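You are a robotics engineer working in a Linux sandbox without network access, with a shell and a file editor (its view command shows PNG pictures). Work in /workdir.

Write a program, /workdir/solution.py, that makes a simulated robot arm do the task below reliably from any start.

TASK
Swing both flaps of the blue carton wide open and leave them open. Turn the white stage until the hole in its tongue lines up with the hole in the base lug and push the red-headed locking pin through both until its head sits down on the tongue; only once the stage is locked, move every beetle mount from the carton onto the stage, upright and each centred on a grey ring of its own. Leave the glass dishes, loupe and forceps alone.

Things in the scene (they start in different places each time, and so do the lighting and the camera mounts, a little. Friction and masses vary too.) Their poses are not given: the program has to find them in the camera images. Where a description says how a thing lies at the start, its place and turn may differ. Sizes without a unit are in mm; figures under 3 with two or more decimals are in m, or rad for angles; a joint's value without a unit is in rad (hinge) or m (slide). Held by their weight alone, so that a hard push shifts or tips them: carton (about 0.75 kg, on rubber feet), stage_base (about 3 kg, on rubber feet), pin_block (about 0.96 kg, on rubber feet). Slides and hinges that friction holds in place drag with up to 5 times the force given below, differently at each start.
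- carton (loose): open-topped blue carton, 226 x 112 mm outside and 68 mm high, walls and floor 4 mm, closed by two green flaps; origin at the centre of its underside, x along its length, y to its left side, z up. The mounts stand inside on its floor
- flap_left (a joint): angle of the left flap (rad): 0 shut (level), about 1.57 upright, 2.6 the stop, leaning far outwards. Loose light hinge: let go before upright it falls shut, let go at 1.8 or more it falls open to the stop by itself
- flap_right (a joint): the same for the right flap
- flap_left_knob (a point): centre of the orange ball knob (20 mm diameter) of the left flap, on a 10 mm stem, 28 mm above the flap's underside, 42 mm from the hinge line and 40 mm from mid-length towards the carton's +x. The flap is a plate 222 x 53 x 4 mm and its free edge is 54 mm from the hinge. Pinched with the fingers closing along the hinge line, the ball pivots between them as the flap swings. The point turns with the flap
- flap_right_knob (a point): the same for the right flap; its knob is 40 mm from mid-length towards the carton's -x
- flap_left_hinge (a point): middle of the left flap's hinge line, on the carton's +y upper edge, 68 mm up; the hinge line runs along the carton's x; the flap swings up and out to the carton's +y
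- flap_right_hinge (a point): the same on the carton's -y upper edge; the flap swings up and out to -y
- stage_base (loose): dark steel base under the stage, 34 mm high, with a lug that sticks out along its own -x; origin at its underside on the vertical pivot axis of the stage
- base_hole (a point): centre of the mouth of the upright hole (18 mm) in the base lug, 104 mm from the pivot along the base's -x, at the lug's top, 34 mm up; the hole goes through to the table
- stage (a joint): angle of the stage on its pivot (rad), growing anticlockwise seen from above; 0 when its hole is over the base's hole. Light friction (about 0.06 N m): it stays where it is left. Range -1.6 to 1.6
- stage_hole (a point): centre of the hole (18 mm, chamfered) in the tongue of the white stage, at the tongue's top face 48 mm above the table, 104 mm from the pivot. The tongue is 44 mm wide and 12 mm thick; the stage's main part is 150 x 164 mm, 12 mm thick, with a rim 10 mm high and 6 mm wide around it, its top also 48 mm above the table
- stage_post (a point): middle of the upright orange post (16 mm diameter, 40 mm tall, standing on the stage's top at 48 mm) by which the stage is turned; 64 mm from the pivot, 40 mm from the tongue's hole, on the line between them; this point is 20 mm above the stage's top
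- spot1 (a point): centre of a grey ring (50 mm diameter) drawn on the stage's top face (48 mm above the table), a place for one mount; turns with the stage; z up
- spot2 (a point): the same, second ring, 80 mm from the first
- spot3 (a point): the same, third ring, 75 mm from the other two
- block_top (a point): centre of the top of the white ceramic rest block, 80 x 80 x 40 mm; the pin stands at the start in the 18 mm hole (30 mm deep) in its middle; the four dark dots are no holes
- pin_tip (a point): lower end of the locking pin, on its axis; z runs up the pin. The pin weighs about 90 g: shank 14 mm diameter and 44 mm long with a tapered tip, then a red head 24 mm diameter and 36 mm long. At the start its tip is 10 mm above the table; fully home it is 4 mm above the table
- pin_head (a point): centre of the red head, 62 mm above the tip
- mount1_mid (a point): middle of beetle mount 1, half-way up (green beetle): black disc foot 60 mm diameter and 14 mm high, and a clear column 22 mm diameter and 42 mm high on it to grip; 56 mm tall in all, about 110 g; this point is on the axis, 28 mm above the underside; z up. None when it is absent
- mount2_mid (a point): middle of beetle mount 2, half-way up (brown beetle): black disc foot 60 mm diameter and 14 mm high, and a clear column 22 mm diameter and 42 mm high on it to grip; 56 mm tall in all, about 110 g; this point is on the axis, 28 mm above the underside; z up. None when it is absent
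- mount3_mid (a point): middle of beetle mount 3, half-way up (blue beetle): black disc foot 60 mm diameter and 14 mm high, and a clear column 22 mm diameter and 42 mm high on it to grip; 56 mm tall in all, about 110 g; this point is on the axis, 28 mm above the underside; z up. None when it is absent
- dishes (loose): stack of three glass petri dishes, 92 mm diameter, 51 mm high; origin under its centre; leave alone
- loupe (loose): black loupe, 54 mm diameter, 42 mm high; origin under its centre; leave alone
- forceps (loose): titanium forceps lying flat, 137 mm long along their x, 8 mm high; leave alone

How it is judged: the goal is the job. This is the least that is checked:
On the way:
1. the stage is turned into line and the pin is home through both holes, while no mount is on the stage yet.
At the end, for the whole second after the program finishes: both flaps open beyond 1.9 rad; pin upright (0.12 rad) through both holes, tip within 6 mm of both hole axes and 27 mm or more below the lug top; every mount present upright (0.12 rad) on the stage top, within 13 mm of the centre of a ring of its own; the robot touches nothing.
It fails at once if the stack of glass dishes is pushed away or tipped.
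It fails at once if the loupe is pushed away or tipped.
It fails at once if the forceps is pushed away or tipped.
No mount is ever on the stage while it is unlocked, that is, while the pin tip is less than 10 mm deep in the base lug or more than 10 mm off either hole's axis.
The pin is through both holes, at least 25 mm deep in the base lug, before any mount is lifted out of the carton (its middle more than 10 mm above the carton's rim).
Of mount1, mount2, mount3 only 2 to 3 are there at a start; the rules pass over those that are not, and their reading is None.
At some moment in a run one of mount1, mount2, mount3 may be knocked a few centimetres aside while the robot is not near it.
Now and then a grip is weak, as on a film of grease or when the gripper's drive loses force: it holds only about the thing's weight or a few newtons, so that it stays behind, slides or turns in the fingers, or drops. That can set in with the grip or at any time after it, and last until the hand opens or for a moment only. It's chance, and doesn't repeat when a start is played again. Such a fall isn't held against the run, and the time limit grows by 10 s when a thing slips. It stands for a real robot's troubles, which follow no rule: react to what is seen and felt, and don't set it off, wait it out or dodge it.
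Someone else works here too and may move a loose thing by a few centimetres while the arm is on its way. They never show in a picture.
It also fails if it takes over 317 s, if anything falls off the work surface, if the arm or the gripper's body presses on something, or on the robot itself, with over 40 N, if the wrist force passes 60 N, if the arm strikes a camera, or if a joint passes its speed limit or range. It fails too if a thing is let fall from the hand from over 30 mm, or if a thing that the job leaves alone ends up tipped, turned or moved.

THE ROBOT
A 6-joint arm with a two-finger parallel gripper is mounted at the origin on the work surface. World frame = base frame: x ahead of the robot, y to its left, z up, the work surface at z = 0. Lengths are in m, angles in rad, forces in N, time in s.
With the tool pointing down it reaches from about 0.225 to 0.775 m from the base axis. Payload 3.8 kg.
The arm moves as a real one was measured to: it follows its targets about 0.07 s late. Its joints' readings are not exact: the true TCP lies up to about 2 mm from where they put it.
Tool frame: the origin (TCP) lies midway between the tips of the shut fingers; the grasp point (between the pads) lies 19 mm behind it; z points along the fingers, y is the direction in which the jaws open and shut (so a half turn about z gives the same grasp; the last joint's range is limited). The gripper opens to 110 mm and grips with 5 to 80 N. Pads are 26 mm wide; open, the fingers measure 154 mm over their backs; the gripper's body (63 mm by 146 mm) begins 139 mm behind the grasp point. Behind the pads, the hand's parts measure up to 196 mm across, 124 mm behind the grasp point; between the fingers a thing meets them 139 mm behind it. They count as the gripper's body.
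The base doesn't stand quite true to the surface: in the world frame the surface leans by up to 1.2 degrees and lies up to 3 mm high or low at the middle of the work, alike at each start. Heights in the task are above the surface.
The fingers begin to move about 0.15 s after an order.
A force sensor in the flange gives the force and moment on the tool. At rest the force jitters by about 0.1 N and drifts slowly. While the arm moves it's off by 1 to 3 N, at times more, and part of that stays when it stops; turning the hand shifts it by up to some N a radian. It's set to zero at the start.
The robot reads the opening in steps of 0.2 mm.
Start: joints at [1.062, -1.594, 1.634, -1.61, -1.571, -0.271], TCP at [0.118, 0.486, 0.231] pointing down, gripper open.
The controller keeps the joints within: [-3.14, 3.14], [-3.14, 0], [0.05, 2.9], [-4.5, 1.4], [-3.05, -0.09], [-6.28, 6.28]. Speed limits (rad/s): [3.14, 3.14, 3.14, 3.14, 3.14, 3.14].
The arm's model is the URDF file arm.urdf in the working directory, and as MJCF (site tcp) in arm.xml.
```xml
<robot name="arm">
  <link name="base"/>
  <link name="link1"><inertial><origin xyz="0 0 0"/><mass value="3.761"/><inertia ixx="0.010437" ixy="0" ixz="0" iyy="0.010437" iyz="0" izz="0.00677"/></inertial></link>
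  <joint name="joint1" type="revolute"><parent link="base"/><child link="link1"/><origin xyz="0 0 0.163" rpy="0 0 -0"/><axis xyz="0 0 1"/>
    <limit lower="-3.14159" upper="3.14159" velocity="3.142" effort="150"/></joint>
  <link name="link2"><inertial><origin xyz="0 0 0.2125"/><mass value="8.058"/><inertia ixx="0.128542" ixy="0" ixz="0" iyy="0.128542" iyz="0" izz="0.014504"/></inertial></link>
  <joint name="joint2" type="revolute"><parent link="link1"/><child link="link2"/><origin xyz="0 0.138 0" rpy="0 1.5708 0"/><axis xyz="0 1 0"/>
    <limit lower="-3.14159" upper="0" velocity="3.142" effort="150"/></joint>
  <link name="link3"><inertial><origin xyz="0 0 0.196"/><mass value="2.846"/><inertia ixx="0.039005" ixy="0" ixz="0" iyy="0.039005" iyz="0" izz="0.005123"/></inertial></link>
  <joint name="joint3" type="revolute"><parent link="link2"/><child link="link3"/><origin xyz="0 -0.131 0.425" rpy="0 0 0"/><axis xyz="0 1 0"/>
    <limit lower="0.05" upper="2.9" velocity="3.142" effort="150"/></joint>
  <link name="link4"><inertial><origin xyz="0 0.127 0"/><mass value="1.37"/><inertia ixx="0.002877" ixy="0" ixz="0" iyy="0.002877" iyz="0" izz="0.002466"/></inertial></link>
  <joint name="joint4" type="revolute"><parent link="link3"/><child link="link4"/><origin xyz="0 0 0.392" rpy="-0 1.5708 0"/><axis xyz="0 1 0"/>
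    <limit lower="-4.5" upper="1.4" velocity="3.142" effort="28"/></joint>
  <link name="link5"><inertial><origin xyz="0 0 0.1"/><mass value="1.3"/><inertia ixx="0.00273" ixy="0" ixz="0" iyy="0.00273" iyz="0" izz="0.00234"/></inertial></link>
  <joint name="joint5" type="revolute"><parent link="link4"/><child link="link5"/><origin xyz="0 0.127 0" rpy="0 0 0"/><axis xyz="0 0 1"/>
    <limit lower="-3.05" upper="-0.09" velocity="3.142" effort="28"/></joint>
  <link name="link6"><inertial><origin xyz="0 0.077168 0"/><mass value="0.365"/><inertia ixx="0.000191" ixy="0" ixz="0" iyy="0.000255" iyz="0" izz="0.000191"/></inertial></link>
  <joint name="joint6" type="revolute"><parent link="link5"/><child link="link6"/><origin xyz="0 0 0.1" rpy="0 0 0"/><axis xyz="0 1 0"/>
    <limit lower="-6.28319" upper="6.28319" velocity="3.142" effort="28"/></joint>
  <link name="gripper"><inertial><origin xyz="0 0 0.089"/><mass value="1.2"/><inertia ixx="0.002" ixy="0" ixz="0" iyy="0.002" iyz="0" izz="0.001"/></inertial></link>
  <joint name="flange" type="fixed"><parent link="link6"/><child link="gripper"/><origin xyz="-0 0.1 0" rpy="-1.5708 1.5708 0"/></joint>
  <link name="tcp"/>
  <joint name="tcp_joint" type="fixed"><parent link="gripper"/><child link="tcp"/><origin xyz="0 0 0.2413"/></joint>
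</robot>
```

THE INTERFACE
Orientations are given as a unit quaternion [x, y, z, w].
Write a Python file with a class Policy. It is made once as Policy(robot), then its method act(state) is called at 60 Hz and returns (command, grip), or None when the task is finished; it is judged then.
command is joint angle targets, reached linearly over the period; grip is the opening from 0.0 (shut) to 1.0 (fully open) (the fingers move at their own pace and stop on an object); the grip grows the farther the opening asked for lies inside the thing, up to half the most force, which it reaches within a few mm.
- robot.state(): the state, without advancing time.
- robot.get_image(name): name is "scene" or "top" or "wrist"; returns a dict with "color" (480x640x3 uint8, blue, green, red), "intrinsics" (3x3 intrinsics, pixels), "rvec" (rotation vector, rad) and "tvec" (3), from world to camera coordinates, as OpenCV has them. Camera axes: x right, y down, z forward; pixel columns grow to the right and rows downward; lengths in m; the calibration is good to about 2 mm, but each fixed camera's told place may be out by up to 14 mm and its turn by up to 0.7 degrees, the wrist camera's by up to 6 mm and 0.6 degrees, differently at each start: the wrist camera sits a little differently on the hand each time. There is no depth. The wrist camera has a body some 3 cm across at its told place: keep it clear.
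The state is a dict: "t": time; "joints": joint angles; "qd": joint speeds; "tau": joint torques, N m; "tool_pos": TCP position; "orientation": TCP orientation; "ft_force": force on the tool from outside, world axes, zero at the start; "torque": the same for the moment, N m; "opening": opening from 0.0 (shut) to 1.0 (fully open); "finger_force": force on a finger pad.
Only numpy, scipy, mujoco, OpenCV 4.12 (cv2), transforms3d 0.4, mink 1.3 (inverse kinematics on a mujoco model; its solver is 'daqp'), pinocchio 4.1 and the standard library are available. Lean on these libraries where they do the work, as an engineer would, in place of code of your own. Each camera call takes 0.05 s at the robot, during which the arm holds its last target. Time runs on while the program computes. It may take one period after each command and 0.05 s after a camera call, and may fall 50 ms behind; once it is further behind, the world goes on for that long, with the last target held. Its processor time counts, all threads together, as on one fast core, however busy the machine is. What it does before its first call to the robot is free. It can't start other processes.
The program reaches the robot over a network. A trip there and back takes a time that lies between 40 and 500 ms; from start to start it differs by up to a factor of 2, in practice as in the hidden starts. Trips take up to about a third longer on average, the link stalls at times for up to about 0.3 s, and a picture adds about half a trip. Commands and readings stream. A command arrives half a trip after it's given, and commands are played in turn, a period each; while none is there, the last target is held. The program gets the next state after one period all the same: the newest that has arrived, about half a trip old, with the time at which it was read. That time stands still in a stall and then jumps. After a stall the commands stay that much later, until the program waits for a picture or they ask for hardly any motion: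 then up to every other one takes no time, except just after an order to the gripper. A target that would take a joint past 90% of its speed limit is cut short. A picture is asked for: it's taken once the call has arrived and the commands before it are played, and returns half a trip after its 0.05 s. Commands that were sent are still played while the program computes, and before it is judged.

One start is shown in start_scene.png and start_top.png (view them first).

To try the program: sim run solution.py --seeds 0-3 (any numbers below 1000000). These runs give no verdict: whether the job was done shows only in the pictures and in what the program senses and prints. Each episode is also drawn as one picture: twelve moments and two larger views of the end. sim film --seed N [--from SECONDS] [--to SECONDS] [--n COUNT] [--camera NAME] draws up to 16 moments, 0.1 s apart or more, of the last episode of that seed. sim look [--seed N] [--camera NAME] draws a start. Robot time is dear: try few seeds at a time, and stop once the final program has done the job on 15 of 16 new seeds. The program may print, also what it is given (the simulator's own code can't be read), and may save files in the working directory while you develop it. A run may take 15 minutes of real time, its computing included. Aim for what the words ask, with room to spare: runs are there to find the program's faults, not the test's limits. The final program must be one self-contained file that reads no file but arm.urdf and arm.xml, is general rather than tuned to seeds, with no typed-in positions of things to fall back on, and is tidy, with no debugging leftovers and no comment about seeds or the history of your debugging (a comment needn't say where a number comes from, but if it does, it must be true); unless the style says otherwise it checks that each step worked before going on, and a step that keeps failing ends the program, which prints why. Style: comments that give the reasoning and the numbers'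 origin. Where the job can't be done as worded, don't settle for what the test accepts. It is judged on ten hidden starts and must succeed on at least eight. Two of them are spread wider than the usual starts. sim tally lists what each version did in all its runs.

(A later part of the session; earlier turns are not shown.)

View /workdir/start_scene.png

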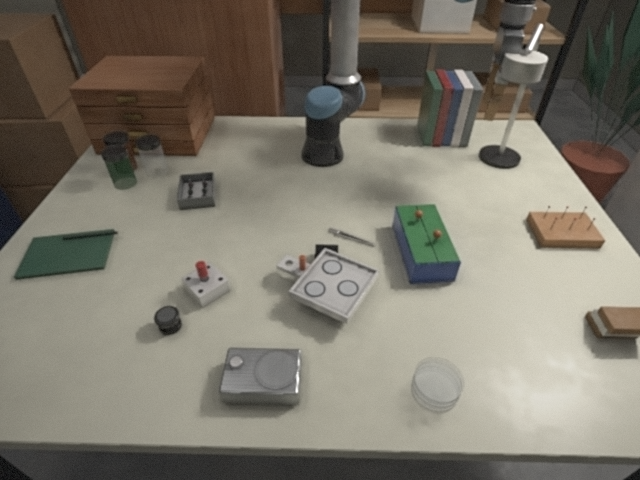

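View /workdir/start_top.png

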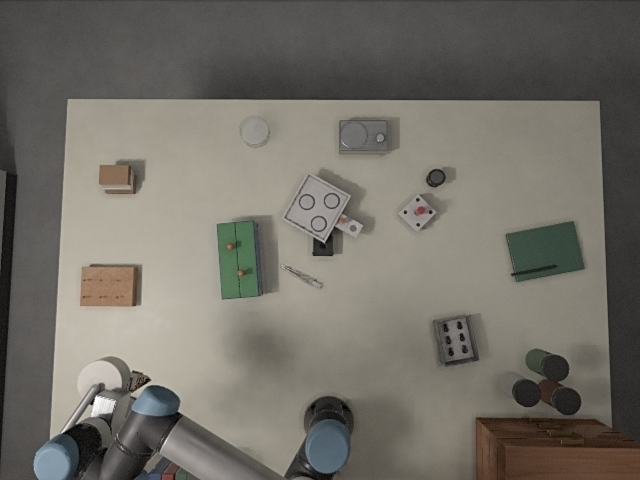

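```bash
cd /workdir; cat > solution.py <<'E'
"""Open the carton, lock the stage with the pin, and move the beetle mounts onto the rings.

The top camera only says roughly where things are. Everything that is touched is measured with
the wrist camera, which is first calibrated on the stage's rings. Each phase is a loop of "look,
then do what is still missing", so a slip or a moved thing leads to another try.

Motions are generators that yield once per control period. Lengths are in m, angles in rad.
Positions are in the surface frame: the world frame, leaned and lifted to lie on the work surface.
A tool pose is (x, y, z, yaw, tilt), the tilt being about the axis along which the jaws close.
"""
import itertools
from collections import namedtuple

import cv2
import mink
import mujoco
import numpy as np
from scipy.optimize import least_squares, minimize
from scipy.spatial.transform import Rotation

# ---- Sizes given in the task ----
RATE = 60
FULL_OPENING = 0.110
PAD_WIDTH = 0.026
CARTON_INSIDE = np.array([0.109, 0.052])  # half sizes
CARTON_FLOOR, CARTON_RIM, HINGE_Y = 0.004, 0.068, 0.056
FLAP_HALF_LENGTH, FLAP_EDGE, FLAP_STOP = 0.111, 0.054, 2.6
KNOB_X, KNOB_INSET, KNOB_RISE, KNOB_WIDTH = 0.040, 0.042, 0.028, 0.020
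STAGE_TOP, LUG_TOP, HOLE_ARM = 0.048, 0.034, 0.104
POST_ARM, POST_TOP, POST_WIDTH = 0.064, 0.088, 0.016
TONGUE_HALF_WIDTH = 0.022
PIN_LENGTH, PIN_HEAD_LENGTH, PIN_HEAD_WIDTH = 0.080, 0.036, 0.024
PIN_TOP_AT_REST, PIN_TOP_HOME = 0.090, 0.084
FOOT_RADIUS, FOOT_HEIGHT, MOUNT_HEIGHT, COLUMN_WIDTH = 0.030, 0.014, 0.056, 0.022

# ---- Sizes measured in wrist pictures (stage frame: origin on the pivot, tongue along -x) ----
RINGS = np.array([[0.058, 0.0], [-0.006, 0.040], [-0.006, -0.040]])
RING_INNER, RING_OUTER = 0.020, 0.025
STAGE_BOX = np.array([[-0.043, -0.082], [0.107, 0.082]])  # corners of the main part
LUG_HALF_WIDTH = 0.029
FINGER_TAPER = 0.35  # a finger is a wedge: thickness gained per length behind its tip
FINGER_ROW = 258  # the fingers cover nothing above this row of a wrist picture
CAMERA_IN_TOOL = np.array([-0.069, -0.024, -0.221])  # as told; used only to aim the camera

# ---- Choices ----
HOVER = 0.122  # fingertips clear the tallest things on the job, the knobs at 0.106
EYE_HEIGHT = 0.385  # camera height at which the whole stage shows above the fingers
PARK = np.array([0.2, 0.36, 0.25])  # tool place that leaves the top camera a free view
WORK_CENTRE, WORK_HALF = np.array([0.55, 0.0]), 0.5  # square searched in top pictures
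REACH = (0.225, 0.80)  # things are sought only about as far from the base as the arm reaches
# Pressing on a rigid thing builds about 8 N per mm of target beyond it (measured on the stage).
# A feeling move never leads the last reading by more than LEAD, which keeps the force near 40 N
# at worst, below the 60 N limit, however late the readings are.
LEAD = 0.0045
TOUCH_FORCE = 6.0  # twice the force sensor's usual error in motion
MOUNT_GRIP = 0.032  # fingertips above a held mount's underside: 24 mm of column in the pads
PIN_GRIP = 0.028  # fingertips below the held pin's top, so 8 mm above the tongue when it is home
TRIES = 5

Stage = namedtuple("Stage", "pivot yaw base_yaw")
Carton = namedtuple("Carton", "centre yaw flaps")  # flaps: angle by side, +1 left and -1 right


class Failure(Exception):
    """A step kept failing; the message says which."""


# ======================================== Geometry ========================================

def wrap(angle, period=2 * np.pi):
    return (angle + period / 2) % period - period / 2


def turn(angle):
    return np.array([[np.cos(angle), -np.sin(angle)], [np.sin(angle), np.cos(angle)]])


def heading(angle):
    return np.stack([np.cos(angle), np.sin(angle)], axis=-1)


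def bearing(vector):
    return np.arctan2(vector[1], vector[0])


def dist(a, b):
    return np.linalg.norm(np.subtract(a, b), axis=-1)


def to_world(origin, yaw, points):
    return origin + np.asarray(points) @ turn(yaw).T


def to_local(origin, yaw, points):
    return (np.asarray(points) - origin) @ turn(yaw)


def at_height(xy, z):
    xy = np.asarray(xy, float)
    return np.concatenate([xy, np.broadcast_to(z, xy.shape[:-1])[..., None]], axis=-1)


def grid(centre, half, step):
    ticks = np.arange(-half, half, step)
    return np.dstack(np.meshgrid(centre[0] + ticks, centre[1] + ticks))


def fit_pose(model, points):
    """Plane pose that lays the model on the points: origin, yaw and the worst misfit."""
    a, b = model - model.mean(0), points - points.mean(0)
    yaw = np.arctan2(np.sum(a[:, 0] * b[:, 1] - a[:, 1] * b[:, 0]), np.sum(a * b))
    origin = points.mean(0) - turn(yaw) @ model.mean(0)
    return origin, yaw, dist(to_world(origin, yaw, model), points).max()


def tool_axes(yaw, tilt):
    """Tool pointing down with its x along yaw; a positive tilt swings the tips towards that x."""
    return Rotation.from_euler("ZXY", [yaw, np.pi, tilt]).as_matrix()


def surface_frame(surface):
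    """World axes and origin of the surface z = height + slope_x * x + slope_y * y."""
    height, slope_x, slope_y = surface
    return Rotation.from_rotvec([slope_y, -slope_x, 0]).as_matrix(), np.array([0, 0, height])


def stage_hole(stage):
    return stage.pivot - HOLE_ARM * heading(stage.yaw)


def base_hole(stage):
    return stage.pivot - HOLE_ARM * heading(stage.base_yaw)


def on_stage(stage, points, margin=0.0):
    local = to_local(stage.pivot, stage.yaw, points)
    return np.all((local > STAGE_BOX[0] - margin) & (local < STAGE_BOX[1] + margin), axis=-1)


def knob_place(carton, side):
    return to_world(carton.centre, carton.yaw, side * np.array([KNOB_X, HINGE_Y - KNOB_INSET]))


def flap_corners(carton, side):
    angle = carton.flaps[side]
    edge_y, edge_z = HINGE_Y - FLAP_EDGE * np.cos(angle), CARTON_RIM + FLAP_EDGE * np.sin(angle)
    xy = np.c_[FLAP_HALF_LENGTH * np.array([-1, 1, 1, -1]), side * np.repeat([HINGE_Y, edge_y], 2)]
    mid_plate = np.repeat([CARTON_RIM, edge_z], 2) + 0.002
    return at_height(to_world(carton.centre, carton.yaw, xy), mid_plate)


# ========================================= Vision =========================================

class View:
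    """A picture with its camera's pose in the surface frame."""

    def __init__(self, image, correction=np.zeros(6), surface=np.zeros(3)):
        """correction: the camera's shift and rotation vector from its told pose, in its own axes."""
        self.image = image
        self.K = np.asarray(image["intrinsics"], float)
        told = Rotation.from_rotvec(np.ravel(image["rvec"])).as_matrix().T
        axes, origin = surface_frame(surface)
        self.origin = axes.T @ (told @ (correction[:3] - np.ravel(image["tvec"])) - origin)
        self.axes = axes.T @ told @ Rotation.from_rotvec(correction[3:]).as_matrix()

    def channel(self, name):
        """Log brightness or a colour ratio: neither changes its contrast with the light's strength."""
        b, g, r = cv2.split(self.image["color"].astype(np.float32) + 5)
        return {"light": lambda: np.log(b + g + r),
                "dark": lambda: -np.log(b + g + r),
                "orange": lambda: (r - g) / (r + g),
                "red": lambda: (r - 2 * g + b) / (r + g),
                "green": lambda: (g - np.maximum(r, b)) / g,
                "not blue": lambda: np.clip((r - b) / b, -0.5, 0)}[name]()

    def project(self, points):
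        x = (points - self.origin) @ self.axes @ self.K.T
        return x[..., :2] / x[..., 2:]

    def sample(self, channel, xy, z):
        """The channel's values at a 2-D array of places on the level z."""
        uv = self.project(at_height(xy, z)).astype(np.float32)
        return cv2.remap(channel, uv[..., 0], uv[..., 1], cv2.INTER_LINEAR,
                         borderMode=cv2.BORDER_REPLICATE)

    def relevel(self, xy, z, new_z):
        """Where the sight line through (xy, z) meets another level."""
        eye = self.origin
        return eye[:2] + (xy - eye[:2]) * (eye[2] - new_z) / (eye[2] - z)


def find_edges(view, channel, points, normals, z, reach):
    """Move each point along its normal to where the channel falls fastest; also give that fall."""
    step = 0.0002
    offsets = np.arange(-reach, reach + step, step)
    lines = points[:, None] + normals[:, None] * offsets[:, None]
    profiles = view.sample(channel, lines, np.reshape(z, (-1, 1)))
    fall = cv2.GaussianBlur(-np.gradient(profiles, axis=1), (13, 1), 2.0)
    return points + normals * offsets[fall.argmax(1), None], fall.max(1)


def fit_circle(view, channel, centre, radius, z, base_z=None, sign=1):
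    """Refine a circle that is high (sign 1) or low (-1) inside. Gives centre and share of edge found.

    With base_z it is an upright cylinder, whose outline towards the camera is its lower edge.
    """
    normals = heading(np.linspace(0, 2 * np.pi, 72, endpoint=False))
    levels = np.full(len(normals), z)
    if base_z is not None:
        levels[normals @ (view.origin[:2] - centre) > radius] = base_z
    fitted = np.array([*centre, radius])
    for reach in (0.004, 0.002):
        points, fall = find_edges(view, channel, fitted[:2] + radius * normals, sign * normals,
                                  levels, reach)
        points = points[fall > 0.25 * np.percentile(fall, 75)]
        if len(points) < 10:
            return centre, 0.0
        # The radius may give a little, as blur moves an edge; hidden stretches count as outliers.
        fit = least_squares(lambda c: np.append(dist(points, c[:2]) - c[2], c[2] - radius),
                            fitted, loss="cauchy", f_scale=0.0004, x_scale=0.001)
        fitted = fit.x
    return fitted[:2], np.sum(np.abs(fit.fun[:-1]) < 0.001) / len(normals)


def peaks(score, xy, spacing, least):
    """Local maxima of a score map above a least value, best first."""
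    top = (score == cv2.dilate(score, np.ones((spacing, spacing)))) & (score > least)
    return xy[top][np.argsort(-score[top])]


def find_discs(view, name, centre, half, radius, z, contrast, step=0.001):
    """Centres of discs that stand out from their surroundings by the given contrast, best first."""
    n = int(1.3 * radius / step)
    r = np.hypot(*np.mgrid[-n:n + 1, -n:n + 1]) * step
    inside, outside = r < radius, (r >= radius) & (r < 1.3 * radius)
    xy = grid(centre, half + n * step, step)
    score = cv2.filter2D(view.sample(view.channel(name), xy, z), -1,
                         inside / inside.sum() - outside / outside.sum())
    return peaks(score[n:-n, n:-n], xy[n:-n, n:-n], n, contrast)


def find_round(view, name, guess, half, width, z):
    """Precise centre of the orange or red round thing near the guess, or None."""
    for centre in find_discs(view, name, guess, half, width / 2, z, 0.08)[:3]:
        centre, share = fit_circle(view, view.channel(name), centre, width / 2, z)
        if share > 0.6:
            return centre
    return None


def ring_candidates(view, centre, half, step):
    n = int(1.15 * RING_OUTER / step)
    r = np.hypot(*np.mgrid[-n:n + 1, -n:n + 1]) * step
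    template = np.exp(-0.5 * ((r - (RING_INNER + RING_OUTER) / 2) / 0.002) ** 2).astype(np.float32)
    xy = grid(centre, half, step)
    score = cv2.matchTemplate(view.sample(view.channel("dark"), xy, STAGE_TOP), template,
                              cv2.TM_CCOEFF_NORMED)
    return peaks(score, xy[n:-n, n:-n], n, 0.5)[:6]


def find_rings(view, centre):
    """Precise centres of the uncovered rings in a wrist picture."""
    dark, rings = view.channel("dark"), []
    for guess in ring_candidates(view, centre, 0.16, 0.001):
        outer, outer_share = fit_circle(view, dark, guess, RING_OUTER, STAGE_TOP)
        inner, inner_share = fit_circle(view, dark, guess, RING_INNER, STAGE_TOP, sign=-1)
        if min(outer_share, inner_share) > 0.7:
            rings.append((outer + inner) / 2)
    return np.reshape(rings, (-1, 2))


def order_rings(points, tolerance):
    """The three points that make the stage's pattern, in the order of RINGS, or None."""
    triples = [np.array(triple) for triple in itertools.permutations(points, 3)]
    best = min(triples, key=lambda triple: fit_pose(RINGS, triple)[2], default=None)
    return best if best is not None and fit_pose(RINGS, best)[2] < tolerance else None


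def hidden_by_stage(view, stage, points):
    """Which points on the lug's top lie behind the stage or its tongue, or within 3 mm of that."""
    seen = view.relevel(points, LUG_TOP, STAGE_TOP)
    local = to_local(stage.pivot, stage.yaw, seen)
    tongue = (np.abs(local[..., 1]) < TONGUE_HALF_WIDTH + 0.003) & (local[..., 0] < 0)
    return tongue | on_stage(stage, view.relevel(points, LUG_TOP, STAGE_TOP + 0.01), 0.003)


def lug_sides(view, stage):
    """Points along the visible parts of the lug's sides, their outward normals, and which side."""
    along = np.linspace(-0.026, 0.026, 27) - HOLE_ARM
    side = np.repeat([1, -1], len(along))
    points = to_world(stage.pivot, stage.base_yaw, np.c_[np.tile(along, 2), side * LUG_HALF_WIDTH])
    keep = ~hidden_by_stage(view, stage, points)
    return points[keep], np.outer(side[keep], heading(stage.base_yaw + np.pi / 2)), side[keep]


def scan_lug(view, pivot, yaws):
    """The base yaw at which the lug's end is darkest against the table just beyond it."""
    end = grid((0, 0), LUG_HALF_WIDTH, 0.002)[:, :8] - [HOLE_ARM, 0]
    dark = view.channel("dark")

    def darkness(yaw, shift):
        return view.sample(dark, to_world(pivot, yaw, end - [shift, 0]), LUG_TOP).mean()

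    return max(yaws, key=lambda yaw: darkness(yaw, 0) - 0.5 * darkness(yaw, 0.02))


def find_stage(view, guess, locked):
    """Stage and base from a picture taken above the pivot, or None.

    From there the lug's sides are clean outlines. They, the post and the rings are fitted together;
    once mounts cover the rings, the pin and the post give the first estimate instead.
    """
    rings = find_rings(view, guess.pivot)
    triple = order_rings(rings, 0.0015)
    if triple is not None:
        pivot, yaw, _ = fit_pose(RINGS, triple)
        post = find_round(view, "orange", pivot - POST_ARM * heading(yaw), 0.01, POST_WIDTH, POST_TOP)
    elif locked:
        pin = find_round(view, "red", stage_hole(guess), 0.07, PIN_HEAD_WIDTH, PIN_TOP_HOME)
        if pin is None:
            return None
        beside = pin + (HOLE_ARM - POST_ARM) * heading(guess.yaw)
        post = find_round(view, "orange", beside, 0.015, POST_WIDTH, POST_TOP)
        if post is None:
            return None
        yaw = bearing(post - pin)
        pivot = post + POST_ARM * heading(yaw)
    else:
        return None
    base_yaw = yaw if locked else scan_lug(view, pivot, yaw + np.arange(-1.6, 1.6, 0.015))
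    stage = Stage(pivot, yaw, base_yaw)

    def misfits(x):
        lug = to_local(x[:2], x[3], edges)[:, 1] - side * (LUG_HALF_WIDTH + x[4])
        errors = [lug, [3 * x[4]]]  # x[4] lets blur widen the lug a little on both sides
        if post is not None:
            errors.append(3 * (x[:2] - POST_ARM * heading(x[2]) - post))
        for ring in rings:
            spots = to_world(x[:2], x[2], RINGS)
            errors.append(8 * (spots[dist(spots, ring).argmin()] - ring))
        return np.concatenate(errors)

    for reach in (0.006, 0.002):
        points, normals, side = lug_sides(view, stage)
        if len(points) < 10:
            return None
        edges, _ = find_edges(view, view.channel("dark"), points, normals, LUG_TOP, reach)
        fit = least_squares(misfits, [*stage.pivot, stage.yaw, stage.base_yaw, 0], loss="soft_l1",
                            f_scale=0.0003, x_scale=[0.001, 0.001, 0.01, 0.01, 0.001])
        stage = Stage(fit.x[:2], fit.x[2], fit.x[3])
    return stage if np.median(np.abs(fit.fun[:len(side)])) < 0.0007 else None


def find_carton(view, guess):
    """Carton pose and flap angles that best cover the green in a wrist picture, or None."""
    green = view.channel("green")[:FINGER_ROW] > 0.13

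    def mismatch(pose, flaps):
        drawn = np.zeros(green.shape, np.uint8)
        for side in flaps:
            corners = view.project(flap_corners(Carton(pose[:2], pose[2], flaps), side))
            cv2.fillConvexPoly(drawn, np.int32(16 * corners), 1, shift=4)
        drawn = drawn.view(bool)
        return np.count_nonzero(drawn ^ green) / max(np.count_nonzero(drawn | green), 1)

    def refine(pose, flaps):
        simplex = pose + np.vstack([np.zeros(3), np.diag([0.02, 0.02, 0.15])])
        fit = minimize(mismatch, pose, args=(flaps,), method="Nelder-Mead",
                       options=dict(initial_simplex=simplex, xatol=0.0005, fatol=0.002))
        return fit.fun, fit.x, flaps

    # A flap comes to rest shut or at its stop, unless something props it up.
    _, pose, flaps = min((refine(np.array([*guess.centre, guess.yaw]), {1: left, -1: right})
                          for left, right in itertools.product((0.0, FLAP_STOP), repeat=2)),
                         key=lambda fit: fit[0])
    for side in flaps:
        flaps[side] = min(np.linspace(0, FLAP_STOP, 27),
                          key=lambda angle: mismatch(pose, {**flaps, side: angle}))
    misfit, pose, _ = refine(pose, flaps)
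    return Carton(pose[:2], pose[2], flaps) if misfit < 0.25 else None


def find_mounts(view, centre, half, floor):
    """Axes of the upright mounts standing on the carton's floor, the stage or the table."""
    name, contrast = ("not blue", 0.12) if floor == CARTON_FLOOR else ("dark", 0.2)
    top, mounts = floor + FOOT_HEIGHT, []
    for guess in find_discs(view, name, centre, half, FOOT_RADIUS, top - 0.005, contrast)[:6]:
        axis, share = fit_circle(view, view.channel(name), guess, FOOT_RADIUS, top, floor)
        if share > 0.5 and all(dist(axis, other) > FOOT_RADIUS for other in mounts):
            mounts.append(axis)
    return mounts


def within_reach(xy):
    radius = dist(xy, 0)
    return (xy[..., 0] > 0.15) & (radius > REACH[0]) & (radius < REACH[1])


def rough_stage(top):
    """Stage in a top picture, where the post tells the nearly equal sides of the pattern apart."""
    triple = order_rings(ring_candidates(top, WORK_CENTRE, WORK_HALF, 0.002), 0.006)
    if triple is None:
        return None
    poses = [fit_pose(RINGS, np.roll(triple, k, axis=0))[:2] for k in range(3)]
    orange = top.channel("orange")
    pivot, yaw = max(poses, key=lambda pose: top.sample(
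        orange, grid(pose[0] - POST_ARM * heading(pose[1]), 0.008, 0.002), POST_TOP).mean())
    return Stage(pivot, yaw, scan_lug(top, pivot, yaw + np.arange(-1.6, 1.6, 0.03)))


def rough_carton(top):
    """The shut carton in a top picture: the green patch whose size is nearest that of both flaps."""
    step = 0.002
    xy = grid(WORK_CENTRE, WORK_HALF, step)
    green = np.uint8(top.sample(top.channel("green"), xy, CARTON_RIM) > 0.12)
    green = cv2.morphologyEx(green, cv2.MORPH_CLOSE, np.ones((5, 5)))
    boxes = map(cv2.minAreaRect, cv2.findContours(green, cv2.RETR_EXTERNAL, cv2.CHAIN_APPROX_SIMPLE)[0])

    def size_error(box):
        return dist(np.sort(box[1]) * step, [2 * FLAP_EDGE, 2 * FLAP_HALF_LENGTH])

    box = min(boxes, key=size_error, default=None)
    if box is None or size_error(box) > 0.04:
        return None
    centre, (width, height), degrees = box
    yaw = wrap(np.radians(degrees) + (height > width) * np.pi / 2, np.pi)
    return Carton(xy[0, 0] + step * np.array(centre), yaw, {1: 0.0, -1: 0.0})


def rough_pin(top):
    spots = find_discs(top, "red", WORK_CENTRE, WORK_HALF, 0.014, 0.06, 0.05, step=0.002)
    return next(iter(spots[within_reach(spots)]), None)


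def solve_camera(views, sightings):
    """Bundle adjustment of the wrist camera's mount and the three rings' places.

    Gives the mount's correction, the rings in the world frame and the worst misfit in pixels.
    """
    pixels = [view.project(at_height(rings, STAGE_TOP)) for view, rings in zip(views, sightings)]

    def misfits(x):
        errors = [View(view.image, x[:6]).project(x[6:].reshape(3, 3)) - seen
                  for view, seen in zip(views, pixels)]
        # The told mount is a weak prior: its stated error weighs like a tenth of a pixel.
        return np.concatenate([np.ravel(errors), 0.1 * x[:3] / 0.006, 0.1 * x[3:6] / 0.01])

    start = np.concatenate([np.zeros(6), at_height(sightings[-1], STAGE_TOP).ravel()])
    fit = least_squares(misfits, start, x_scale=0.001)
    return fit.x[:6], fit.x[6:].reshape(3, 3), np.abs(fit.fun[:-6]).max()


# ========================================= Motion =========================================

class Hand:
    """Tool motions, gripping and pictures. Reads self.state, leaves targets in joints and gap."""

    def __init__(self, robot):
        self.robot = robot
        self.arm = mink.Configuration(mujoco.MjModel.from_xml_path("arm.xml"))
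        self.task = mink.FrameTask("tcp", "site", position_cost=1.0, orientation_cost=1.0)
        self.limits = [mink.ConfigurationLimit(self.arm.model)]
        self.correction, self.surface = np.zeros(6), np.zeros(3)
        self.gap = FULL_OPENING
        self.state = self.pose = None

    def start(self):
        self.arm.update(np.array(self.state["joints"]))
        axes = Rotation.from_quat(self.state["orientation"]).as_matrix()
        self.pose = np.array([*self.state["tool_pos"], bearing(axes[:, 0]), 0.0])

    @property
    def tip(self):
        axes, origin = surface_frame(self.surface)
        return axes.T @ (self.state["tool_pos"] - origin)

    @property
    def opening(self):
        return self.state["opening"] * FULL_OPENING

    def aim(self, pose):
        self.pose = np.array(pose, float)
        axes, origin = surface_frame(self.surface)
        goal = origin + axes @ self.pose[:3]
        self.task.set_target(mink.SE3.from_rotation_and_translation(
            mink.SO3.from_matrix(axes @ tool_axes(*self.pose[3:])), goal))
        for _ in range(2):  # two Newton steps suffice from the last period's solution
            step = mink.solve_ik(self.arm, [self.task], 1.0, "daqp", 1e-6, limits=self.limits)
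            self.arm.integrate_inplace(step, 1.0)
        if dist(self.arm.data.site("tcp").xpos, goal) > 0.003:
            raise Failure(f"the place {np.round(goal, 3)} is out of the arm's reach")

    def nearest_yaw(self, yaw, period=np.pi):
        """The equivalent yaw that takes the least turning and keeps joint 6 well within its range."""
        options = wrap(yaw, period) + period * np.arange(-3, 2)
        options = options[np.abs(options + np.pi) < 1.4 * np.pi]  # joint 6 = joint 1 - yaw - pi
        return options[np.abs(options - self.pose[3]).argmin()]

    def wait(self, seconds):
        for _ in range(int(seconds * RATE)):
            yield

    def ease(self, seconds):
        """Shares from 0 to 1, one per period, starting and ending at rest."""
        return 0.5 - 0.5 * np.cos(np.linspace(0, np.pi, int(seconds * RATE) + 1)[1:])

    def move(self, goal, speed=0.2):
        start, change = self.pose, np.array(goal, float) - self.pose
        # At a mean 1 rad/s the wrist peaks at half its speed limit.
        seconds = max(np.linalg.norm(change[:3]) / speed, np.abs(change[3:]).max(), 0.5)
        for share in self.ease(seconds):
            self.aim(start + share * change)
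            yield

    def move_z(self, z, speed=0.12):
        yield from self.move([*self.pose[:2], z, *self.pose[3:]], speed)

    def travel(self, goal):
        """Move to a pose at HOVER or higher, going straight up first if the hand is lower."""
        if self.pose[2] < HOVER - 0.001:
            yield from self.move_z(HOVER)
        yield from self.move(goal)

    def feel(self, *places):
        """Creep through the places. True at the last one; False, and stopped, if something resists."""
        yield from self.wait(0.3)
        rest = np.array(self.state["ft_force"])
        for place in places:
            start, length = self.pose[:3], max(dist(place, self.pose[:3]), 1e-6)
            direction, asked, doubt, waited = (place - start) / length, 0.0, 0, 0
            while True:
                reached = (self.tip - start) @ direction
                # A force must last to count, so that a jolt is not taken for a touch.
                doubt = doubt + 1 if dist(self.state["ft_force"], rest) > TOUCH_FORCE else 0
                waited = waited + 1 if asked >= min(length, reached + LEAD) else 0
                if doubt > 0.15 * RATE or waited > 2 * RATE:
                    yield from self.move([*(start + (reached - 0.0005) * direction), *self.pose[3:]])
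                    return False
                if not doubt:
                    if asked >= length and reached > length - 0.0006:
                        break
                    asked = min(asked + 0.03 / RATE, length, max(asked, reached + LEAD))
                    self.aim([*(start + asked * direction), *self.pose[3:]])
                yield
        return True

    def set_gap(self, gap):
        """Order an opening and wait until the fingers are there or have stopped on something."""
        self.gap, before, last, still = gap, self.opening, self.opening, 0
        for _ in range(3 * RATE):
            yield
            moved = abs(self.opening - before) > 0.002
            still = still + 1 if moved and abs(self.opening - last) < 0.0001 else 0
            last = self.opening
            if abs(self.opening - gap) < 0.0005 or (still > 0.35 * RATE and gap < before):
                return

    def grasp(self, width):
        """Grip with full force. The pads give 3.5 mm, so empty fingers close 6 mm further."""
        yield from self.set_gap(width - 0.010)
        return self.holds(width)

    def holds(self, width):
        return width - 0.007 < self.opening < width + 0.003

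    def look(self, camera="wrist"):
        yield from self.wait(0.25)  # the arm trails its targets by 0.07 s and then settles
        correction = self.correction if camera == "wrist" else np.zeros(6)
        return View(self.robot.get_image(camera), correction, self.surface)

    def look_down(self, xy, yaw=None, height=EYE_HEIGHT, tilt=0.0):
        """A wrist picture from straight above xy, or along the tilted tool at the stage's level."""
        yaw = self.pose[3] if yaw is None else yaw
        axes = tool_axes(yaw, tilt)
        eye = at_height(xy, STAGE_TOP) - (height - STAGE_TOP) * axes[:, 2]
        yield from self.travel([*(eye - axes @ CAMERA_IN_TOOL), yaw, tilt])
        return (yield from self.look())


# ========================================= The job =========================================

class Job:
    def __init__(self, hand):
        self.hand = hand
        self.stage = self.carton = self.pin = None
        self.locked = False

    def run(self):
        self.hand.start()
        try:
            yield from self.survey()
            yield from self.calibrate()
            yield from self.open_flaps()
            yield from self.lock_stage()
            yield from self.move_mounts()
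            print("done: flaps open, stage locked, every mount on a ring")
        except Failure as failure:
            print(f"stopped: {failure}")
        yield from self.hand.wait(0.5)

    def report(self, message):
        print(f"{self.hand.state['t']:.0f} s: {message}")

    # ---- Finding things ----

    def survey(self):
        for _ in range(TRIES):
            top = yield from self.hand.look("top")
            self.stage, self.carton, self.pin = rough_stage(top), rough_carton(top), rough_pin(top)
            if all(thing is not None for thing in (self.stage, self.carton, self.pin)):
                return
        raise Failure("the top camera does not show the stage, the shut carton and the pin")

    def calibrate(self):
        """Find the wrist camera's true mount and the work surface from five views of the rings.

        Turning the hand shows the camera's sideways error, tilting it the error along the tool.
        """
        hand = self.hand
        centre = to_world(self.stage.pivot, self.stage.yaw, RINGS.mean(0))
        poses = [(-np.pi / 2, 0.3), (-np.pi / 2, -0.3), (-np.pi, 0.0),
                 (-1.5 * np.pi, -0.3), (-1.5 * np.pi, 0.3)]
        for _ in range(3):
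            views, sightings = [], []
            for yaw, tilt in poses:
                view = yield from hand.look_down(centre, yaw, 0.41, tilt)
                rings = order_rings(find_rings(view, centre), 0.002)
                if rings is not None:
                    centre = rings.mean(0)
                    views.append(view)
                    sightings.append(rings)
            if len(views) >= 4:
                correction, rings, misfit = solve_camera(views, sightings)
                if misfit < 0.6:
                    break
            self.report("the views of the rings do not agree; taking them again")
            poses.reverse()
        else:
            raise Failure("the wrist camera could not be calibrated on the rings")
        hand.correction = correction
        surface = np.linalg.solve(np.c_[np.ones(3), rings[:, :2]], rings[:, 2] - STAGE_TOP)
        for share in hand.ease(0.5):  # blended in, as the new frame shifts the tool's target
            hand.surface = share * surface
            hand.aim(hand.pose)
            yield
        pivot, yaw, _ = fit_pose(RINGS, rings[:, :2])
        self.stage = Stage(pivot, yaw, self.stage.base_yaw)

    def see_stage(self):
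        """Measure the stage from above its pivot, with the lug along the picture's long side."""
        for attempt in range(TRIES):
            guess = self.stage
            yaw = self.hand.nearest_yaw(guess.base_yaw + np.pi / 2)
            view = yield from self.hand.look_down(guess.pivot, yaw, EYE_HEIGHT + 0.03 * attempt)
            stage = find_stage(view, guess, self.locked)
            if stage is not None:
                self.stage = stage
                if dist(stage.pivot, guess.pivot) < 0.015:
                    return view
        raise Failure("the stage and its lug could not be measured")

    def see_carton(self):
        """Measure the carton from above its middle, where its walls hide none of its floor."""
        for attempt in range(TRIES):
            guess = self.carton
            yaw = self.hand.nearest_yaw(guess.yaw + np.pi / 2)
            view = yield from self.hand.look_down(guess.centre, yaw, 0.44 + 0.03 * attempt)
            carton = find_carton(view, guess)
            if carton is not None:
                self.carton = carton
                if dist(carton.centre, guess.centre) < 0.015:
                    return view
        raise Failure("the carton could not be measured")

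    # ---- Flaps ----

    def open_flaps(self):
        for _ in range(TRIES + 2):
            view = yield from self.see_carton()
            shut = [side for side, angle in self.carton.flaps.items() if angle < 2.0]
            if not shut:
                return view
            yield from self.swing_flap(shut[0])
        raise Failure("a flap would not stay open")

    def swing_flap(self, side):
        hand, knob_z = self.hand, CARTON_RIM + KNOB_RISE
        self.report(f"opening the {'left' if side > 0 else 'right'} flap")
        depth = 0.012  # fingertips below the ball's centre; their corners then clear the flap
        guess, outward = knob_place(self.carton, side), heading(self.carton.yaw + side * np.pi / 2)
        yaw = hand.nearest_yaw(bearing(outward))
        hand.gap = 0.05
        yield from hand.travel([*guess, HOVER, yaw, 0])
        knob = find_round((yield from hand.look()), "orange", guess, 0.012, KNOB_WIDTH, knob_z)
        if knob is None or dist(knob, guess) > 0.008:
            return
        yield from hand.move([*knob, knob_z + 0.014, yaw, 0])
        if not (yield from hand.feel(at_height(knob, knob_z - depth))):
            return
        yield from hand.set_gap(KNOB_WIDTH - 0.0035)  # a light pinch, in which the ball can pivot
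        # Swing to 2.05, well past the 1.8 from which the flap falls open. The hand leans outwards
        # as it goes, to keep the fingers off the flap's free edge.
        hinge, radius = knob + KNOB_INSET * outward, np.hypot(KNOB_INSET, KNOB_RISE)
        lean = -0.3 * np.sign(heading(yaw) @ outward)
        rest = np.array(hand.state["ft_force"])
        for share in hand.ease(3.0):
            if dist(hand.state["ft_force"], rest) > 2.5 * TOUCH_FORCE:
                break
            angle = np.arctan2(KNOB_RISE, KNOB_INSET) + 2.05 * share
            ball = at_height(hinge - radius * np.cos(angle) * outward, CARTON_RIM + radius * np.sin(angle))
            hand.aim([*(ball + depth * tool_axes(yaw, lean * share)[:, 2]), yaw, lean * share])
            yield
        yield from hand.set_gap(0.05)
        yield from hand.move([*(hand.pose[:2] + 0.02 * outward), 0.15, yaw, 0], 0.08)

    # ---- Stage and pin ----

    def lock_stage(self):
        for _ in range(TRIES):
            yield from self.align_stage()
            top = yield from self.see_pin()
            if top is not None and not self.pin_is_home(top):
                if (yield from self.pick_pin(top)):
                    yield from self.insert_pin()
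                    yield from self.see_stage()
                    top = yield from self.see_pin()
            if top is not None and self.pin_is_home(top):
                self.locked = True
                self.report("the stage is locked")
                return
        raise Failure("the pin would not go home")

    def align_stage(self):
        hand = self.hand
        for _ in range(TRIES):
            hand.gap = 0.045
            yield from self.see_stage()
            pivot, yaw, base_yaw = self.stage
            swing = wrap(base_yaw - yaw)
            if abs(swing) * HOLE_ARM < 0.001:  # half the pin's play in a hole
                return
            self.report(f"turning the stage by {swing:.3f} rad")
            # The jaws close across the post's path, and the hand turns along with the stage.
            post, grip_yaw = pivot - POST_ARM * heading(yaw), hand.nearest_yaw(yaw + swing) - swing
            yield from hand.travel([*post, HOVER, grip_yaw, 0])
            seen = find_round((yield from hand.look()), "orange", post, 0.01, POST_WIDTH, POST_TOP)
            if seen is None or dist(seen, post) > 0.004:
                continue
            z = STAGE_TOP + 0.016  # above the rim, which passes close by the fingers
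            yield from hand.move_z(POST_TOP + 0.004)
            if not (yield from hand.feel(at_height(post, z))):
                continue
            yield from hand.set_gap(POST_WIDTH - 0.0025)  # about 10 N; the stage drags with up to 5
            rest = np.array(hand.state["ft_force"])
            for share in hand.ease(1.0 + 2.5 * abs(swing)):
                if dist(hand.state["ft_force"], rest) > 4 * TOUCH_FORCE:
                    break
                place = pivot - POST_ARM * heading(yaw + share * swing)
                hand.aim([*place, z, grip_yaw + share * swing, 0])
                yield
            yield from hand.wait(0.3)
            yield from hand.set_gap(0.045)
        raise Failure("the stage would not turn into line")

    def see_pin(self):
        """Top centre of the upright pin, or None; the hand ends up hovering over it.

        One picture from straight above gives its place, a second from the hover its height.
        """
        hand = self.hand
        hand.gap = 0.06
        above = yield from hand.look_down(self.pin)
        place = find_round(above, "red", self.pin, 0.07, PIN_HEAD_WIDTH, PIN_TOP_AT_REST)
        if place is None:
            return None
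        self.pin = place
        yield from hand.travel([*place, HOVER + 0.015, hand.nearest_yaw(self.stage.base_yaw), 0])
        aside = yield from hand.look()
        other = find_round(aside, "red", place, 0.02, PIN_HEAD_WIDTH, PIN_TOP_AT_REST)
        if other is None:
            return None

        def miss(z):
            return above.relevel(place, PIN_TOP_AT_REST, z[0]) - aside.relevel(other, PIN_TOP_AT_REST, z[0])

        fit = least_squares(miss, [PIN_TOP_AT_REST], x_scale=0.001, gtol=1e-14)
        if np.abs(fit.fun).max() > 0.0015:  # the sight lines do not meet: it was moved in between
            return None
        return at_height(above.relevel(place, PIN_TOP_AT_REST, fit.x[0]), fit.x[0])

    def pin_is_home(self, top):
        return dist(top[:2], base_hole(self.stage)) < 0.005 and top[2] < PIN_TOP_HOME + 0.003

    def pick_pin(self, top):
        hand = self.hand
        self.report("picking up the pin")
        yield from hand.move([*top[:2], top[2] + 0.005, *hand.pose[3:]], 0.1)
        if (yield from hand.feel(top - [0, 0, PIN_GRIP])) and (yield from hand.grasp(PIN_HEAD_WIDTH)):
            yield from hand.move_z(POST_TOP + 0.01 + PIN_LENGTH - PIN_GRIP, 0.08)
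            if hand.holds(PIN_HEAD_WIDTH):
                return True
        yield from hand.set_gap(0.05)
        return False

    def insert_pin(self):
        hand, below = self.hand, PIN_LENGTH - PIN_GRIP  # the pin's tip below the fingertips
        for offset in 0.003 * np.array([[0, 0], [0, 0], [1, 0], [-1, 0], [0, 1], [0, -1]]):
            yield from self.see_stage()
            if not hand.holds(PIN_HEAD_WIDTH):
                self.report("the pin slipped out")
                return
            tongue, lug = stage_hole(self.stage) + offset, base_hole(self.stage) + offset
            yield from hand.move([*tongue, POST_TOP + 0.01 + below, hand.nearest_yaw(self.stage.base_yaw), 0])
            yield from hand.move_z(STAGE_TOP + 0.025 + below)
            yield from hand.feel(at_height(tongue, LUG_TOP + 0.004 + below),
                                 at_height(lug, LUG_TOP + 0.004 + below),
                                 at_height(lug, PIN_TOP_HOME - PIN_GRIP - 0.002))
            if hand.pose[2] - below < LUG_TOP - 0.01 or not hand.holds(PIN_HEAD_WIDTH):
                yield from hand.set_gap(0.05)
                self.pin = lug
                return
            self.report("the pin met resistance above the lug's hole")
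            yield from hand.move_z(POST_TOP + 0.01 + below, 0.08)
        raise Failure("the pin does not enter the holes")

    # ---- Mounts ----

    def move_mounts(self):
        for _ in range(3 + TRIES):
            view = yield from self.open_flaps()
            carton = self.carton
            waiting = [axis for axis in find_mounts(view, carton.centre, 0.1, CARTON_FLOOR)
                       if np.all(np.abs(to_local(carton.centre, carton.yaw, axis)) < CARTON_INSIDE - 0.02)]
            if waiting:
                if (yield from self.pick_from_carton(waiting)):
                    yield from self.place_mount()
                continue
            placed = yield from self.see_placed()
            rings = to_world(self.stage.pivot, self.stage.yaw, RINGS)
            astray = [axis for axis in placed if dist(rings, axis).min() > 0.005]
            if not astray:
                return
            if (yield from self.pick_mount(astray[0], STAGE_TOP, self.hand.pose[3])):
                yield from self.place_mount()
        raise Failure("the mounts would not all stay on their rings")

    def see_placed(self):
        view = yield from self.see_stage()
        centre = to_world(self.stage.pivot, self.stage.yaw, STAGE_BOX.mean(0))
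        return [axis for axis in find_mounts(view, centre, 0.09, STAGE_TOP)
                if on_stage(self.stage, axis, -0.02)]

    def pick_from_carton(self, mounts):
        """Take the mount, and the turn of the hand, that leave the fingers the most room."""
        carton = self.carton
        at_rim = 0.017 + FINGER_TAPER * (CARTON_RIM - CARTON_FLOOR - MOUNT_GRIP)
        corners = np.array(list(itertools.product((-PAD_WIDTH / 2, PAD_WIDTH / 2), (-at_rim, at_rim))))

        def merit(choice):
            axis, yaw = choice
            outline = to_local(carton.centre, carton.yaw, to_world(axis, yaw, corners))
            room = np.min(CARTON_INSIDE - np.abs(outline))
            # Second comes a camera over the open carton, whose walls then hide little of the foot.
            eye = to_local(carton.centre, carton.yaw, to_world(axis, yaw, CAMERA_IN_TOOL[:2] * [1, -1]))
            outside = max(np.max(np.abs(eye) - CARTON_INSIDE), 0)
            effort = abs(self.hand.nearest_yaw(yaw, 2 * np.pi) - self.hand.pose[3])
            return min(room, 0.008) - 0.1 * outside - 0.001 * effort

        axis, yaw = max(itertools.product(mounts, np.linspace(-np.pi, np.pi, 36, endpoint=False)), key=merit)
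        return (yield from self.pick_mount(axis, CARTON_FLOOR, self.hand.nearest_yaw(yaw, 2 * np.pi)))

    def pick_mount(self, guess, floor, yaw):
        hand = self.hand
        self.report("picking up a mount")
        hand.gap = 0.07
        yield from hand.travel([*guess, HOVER, yaw, 0])
        seen = find_mounts((yield from hand.look()), guess, 0.01, floor)
        if not seen or dist(seen[0], guess) > 0.005:
            return False
        axis = (seen[0] + guess) / 2
        hand.gap = 0.034
        yield from hand.move([*axis, max(floor + MOUNT_HEIGHT, CARTON_RIM) + 0.004, yaw, 0], 0.06)
        if (yield from hand.feel(at_height(axis, floor + MOUNT_GRIP))) and (yield from hand.grasp(COLUMN_WIDTH)):
            yield from hand.move_z(STAGE_TOP + MOUNT_HEIGHT + 0.012 + MOUNT_GRIP, 0.08)
            if hand.holds(COLUMN_WIDTH):
                return True
        yield from hand.set_gap(0.034)
        return False

    def place_mount(self):
        hand = self.hand
        placed = yield from self.see_placed()
        if not hand.holds(COLUMN_WIDTH):
            self.report("the mount slipped out")
            return
        rings = to_world(self.stage.pivot, self.stage.yaw, RINGS)
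        ring = max(rings, key=lambda ring: min([0.07] + [dist(ring, axis) for axis in placed]))
        yield from hand.move([*ring, STAGE_TOP + MOUNT_HEIGHT + 0.012 + MOUNT_GRIP, hand.pose[3], 0])
        yield from hand.move_z(STAGE_TOP + MOUNT_GRIP + 0.025)
        yield from hand.feel(at_height(ring, STAGE_TOP + MOUNT_GRIP - 0.001))
        yield from hand.set_gap(0.04)


class Policy:
    def __init__(self, robot):
        self.hand = Hand(robot)
        self.script = Job(self.hand).run()

    def act(self, state):
        self.hand.state = state
        try:
            next(self.script)
        except StopIteration:
            return None
        return self.hand.arm.q.copy(), self.hand.gap / FULL_OPENING
E
cat > dev/tail.py <<'E'


# ---------------- development logging ----------------
import pickle, traceback, functools
np.set_printoptions(precision=4,suppress=True,linewidth=170)
LOG=[]; TRACE=[]; H=[None]
_look=Hand.look
def look(self,camera='wrist'):
    v=yield from _look(self,camera)
    LOG.append(dict(v.image,st=self.state,pose=self.pose.copy(),corr=self.correction.copy(),surf=self.surface.copy(),name=camera)); return v
Hand.look=look
def fmt(r):
    if isinstance(r,tuple): return '('+', '.join(fmt(x) for x in r)+')'
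    if isinstance(r,list): return '['+', '.join(fmt(x) for x in r)+']'
    if isinstance(r,dict): return fmt(list(r.values()))
    if isinstance(r,(float,np.floating)): return f'{r:.4f}'
    if isinstance(r,View): return 'view'
    return str(r).replace('\n','')
DBG=[]
def dbg(*a): DBG.append(f"  [{H[0].state['t']:.1f} #{len(LOG)-1}] "+' '.join(map(str,a)))
def spy(name):
    f=globals()[name]
    def g(*a,**k):
        r=f(*a,**k); dbg(name,fmt(r)); return r
    globals()[name]=g
for n in 'find_stage find_carton find_mounts solve_camera rough_stage rough_carton rough_pin find_round find_lying_pin find_lying_mount'.split():
    if n in globals(): spy(n)
def spyg(cls,name):
    f=getattr(cls,name,None)
    if f is None: return
    def g(self,*a,**k):
        r=yield from f(self,*a,**k); h=H[0]; dbg(name,fmt(r),'pose',h.pose,'open %.4f ff %.1f'%(h.opening,h.state['finger_force'])); return r
    setattr(cls,name,g)
for c,n in [(Hand,'feel'),(Hand,'grasp'),(Job,'see_pin')]: spyg(c,n)
_rep=Job.report
def rep(self,m): _rep(self,m); dbg('**',m)
Job.report=rep
_P=Policy
class Policy(_P):
    def act(self,state):
        H[0]=self.hand
        try: r=super().act(state)
        except Exception: traceback.print_exc(); print(traceback.format_exc()); r=None
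        TRACE.append([state['t'],*state['qd'],*state['ft_force'],state['opening']*.11,state['finger_force'],*state['tool_pos'],self.hand.gap])
        if r is not None and 'inject' in globals(): r=inject(self,state,r)
        if r is None:
            tag=f'{abs(int(np.ravel(LOG[0]["tvec"])[1]*1e6))%100000}'
            pickle.dump(LOG,open(f'dev/log_{tag}.pk','wb')); np.save(f'dev/tr_{tag}.npy',TRACE); open(f'dev/txt_{tag}','w').write('\n'.join(DBG)+'\n')
            print('log',tag,'surface',self.hand.surface)
        return r
E
cat > dev/run.sh <<'E'
cd /workdir; cat solution.py dev/tail.py $2 > dev/dbg.py; sim run dev/dbg.py --seeds $1
E
time sh dev/run.sh 1; cat $(ls -t dev/txt_* | head -1)
```

```text
seed 1: ran (91.08 s, 0.93 s of it while the program computed)
  peaks (forces smoothed over 0.04 s; joint_speed as a share of its limit): {'wrist_N': 5.05, 'joint_speed': 0.63}; upsets: ['mount2 knocked at 38.8 s']
  printed:
    14 s: opening the left flap
    23 s: opening the right flap
    34 s: turning the stage by -0.837 rad
    47 s: turning the stage by -0.020 rad
    59 s: turning the stage by -0.017 rad
    70 s: turning the stage by -0.017 rad
    82 s: turning the stage by -0.017 rad
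    stopped: the stage would not turn into line
    log 75923 surface [-0.0079  0.0115 -0.0025]
seed 1 drawn, picture: /workdir/pics/film_5_1.png
1 run
  [0.2 #0] rough_stage ([ 0.585  -0.0246], 0.7662, -0.0838)
  [0.2 #0] rough_carton ([0.5877 0.229 ], -0.3110, [0.0000, 0.0000])
  [0.2 #0] rough_pin [0.632 0.232]
  [10.5 #5] solve_camera ([ 0.004  -0.0028 -0.0018  0.0033  0.0004 -0.0036], [[ 0.6374 -0.0059  0.0474] [ 0.5635 -0.0224  0.0466] [ 0.6198 -0.0795  0.0474]], 0.1682)
  [12.9 #6] find_carton ([0.6    0.2086], -0.3071, [0.0000, 0.0000])
  [13.8 #7] find_carton ([0.5997 0.2083], -0.3040, [0.0000, 0.0000])
  [13.8 #7] ** opening the left flap
  [14.9 #8] find_round [0.6399 0.2074]
  [17.1 #8] feel True pose [ 0.6399  0.2074  0.084  -5.0164  0.    ] open 0.0499 ff 0.0
  [22.8 #9] find_carton ([0.5992 0.2085], -0.3132, [2.6000, 0.0000])
  [22.8 #9] ** opening the right flap
  [23.9 #10] find_round [0.5552 0.2076]
  [26.0 #10] feel True pose [ 0.5552  0.2076  0.084  -5.0256  0.    ] open 0.0499 ff 0.0
  [32.3 #11] find_carton ([0.598  0.2061], -0.3091, [2.6000, 2.6000])
  [34.0 #12] find_round [ 0.551  -0.0914]
  [34.0 #12] find_stage ([ 0.5965 -0.0467], 0.7786, -0.0587)
  [34.0 #12] ** turning the stage by -0.837 rad
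  [35.2 #13] find_round [ 0.5502 -0.0913]
  [37.4 #13] feel True pose [ 0.551  -0.0917  0.064  -5.5046  0.    ] open 0.0450 ff 0.0
  [44.1 #14] find_round [ 0.5328 -0.0441]
  [44.1 #14] find_stage None
  [45.0 #15] find_round [ 0.5328 -0.0441]
  [45.0 #15] find_stage None
  [46.0 #16] find_round [ 0.533  -0.0442]
  [46.0 #16] find_stage None
  [46.9 #17] find_round [ 0.5331 -0.0442]
  [46.9 #17] find_stage ([ 0.5967 -0.0468], -0.0414, -0.0610)
  [46.9 #17] ** turning the stage by -0.020 rad
  [49.0 #18] find_round [ 0.5327 -0.0443]
  [51.2 #18] feel True pose [ 0.5327 -0.0441  0.064  -3.183   0.    ] open 0.0450 ff 0.0
  [55.8 #19] find_round [ 0.5328 -0.044 ]
  [55.8 #19] find_stage None
  [56.7 #20] find_round [ 0.5328 -0.044 ]
  [56.7 #20] find_stage None
  [57.8 #21] find_round [ 0.5329 -0.044 ]
  [57.8 #21] find_stage None
  [58.7 #22] find_round [ 0.5331 -0.0441]
  [58.7 #22] find_stage ([ 0.5967 -0.0468], -0.0431, -0.0603)
  [58.7 #22] ** turning the stage by -0.017 rad
  [60.7 #23] find_round [ 0.5324 -0.0433]
  [63.0 #23] feel True pose [ 0.5327 -0.044   0.064  -6.3263  0.    ] open 0.0450 ff 0.0
  [67.6 #24] find_round [ 0.5328 -0.044 ]
  [67.6 #24] find_stage None
  [68.5 #25] find_round [ 0.5328 -0.044 ]
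  [68.5 #25] find_stage None
  [69.5 #26] find_round [ 0.533 -0.044]
  [69.5 #26] find_stage None
  [70.4 #27] find_round [ 0.5331 -0.0441]
  [70.4 #27] find_stage ([ 0.5967 -0.0468], -0.0433, -0.0604)
  [70.4 #27] ** turning the stage by -0.017 rad
  [72.5 #28] find_round [ 0.5327 -0.0442]
  [74.9 #28] feel True pose [ 0.5327 -0.044   0.064  -3.1849  0.    ] open 0.0450 ff 0.0
  [79.5 #29] find_round [ 0.5328 -0.0439]
  [79.5 #29] find_stage None
  [80.5 #30] find_round [ 0.5329 -0.044 ]
  [80.5 #30] find_stage None
  [81.4 #31] find_round [ 0.533 -0.044]
  [81.4 #31] find_stage None
  [82.3 #32] find_round [ 0.5331 -0.0441]
  [82.3 #32] find_stage ([ 0.5967 -0.0468], -0.0432, -0.0606)
  [82.3 #32] ** turning the stage by -0.017 rad
  [84.4 #33] find_round [ 0.5327 -0.0442]
  [86.6 #33] feel True pose [ 0.5327 -0.044   0.064  -3.1848  0.    ] open 0.0450 ff 0.0

real	1m31.353s
user	0m0.029s
sys	0m0.023s
```

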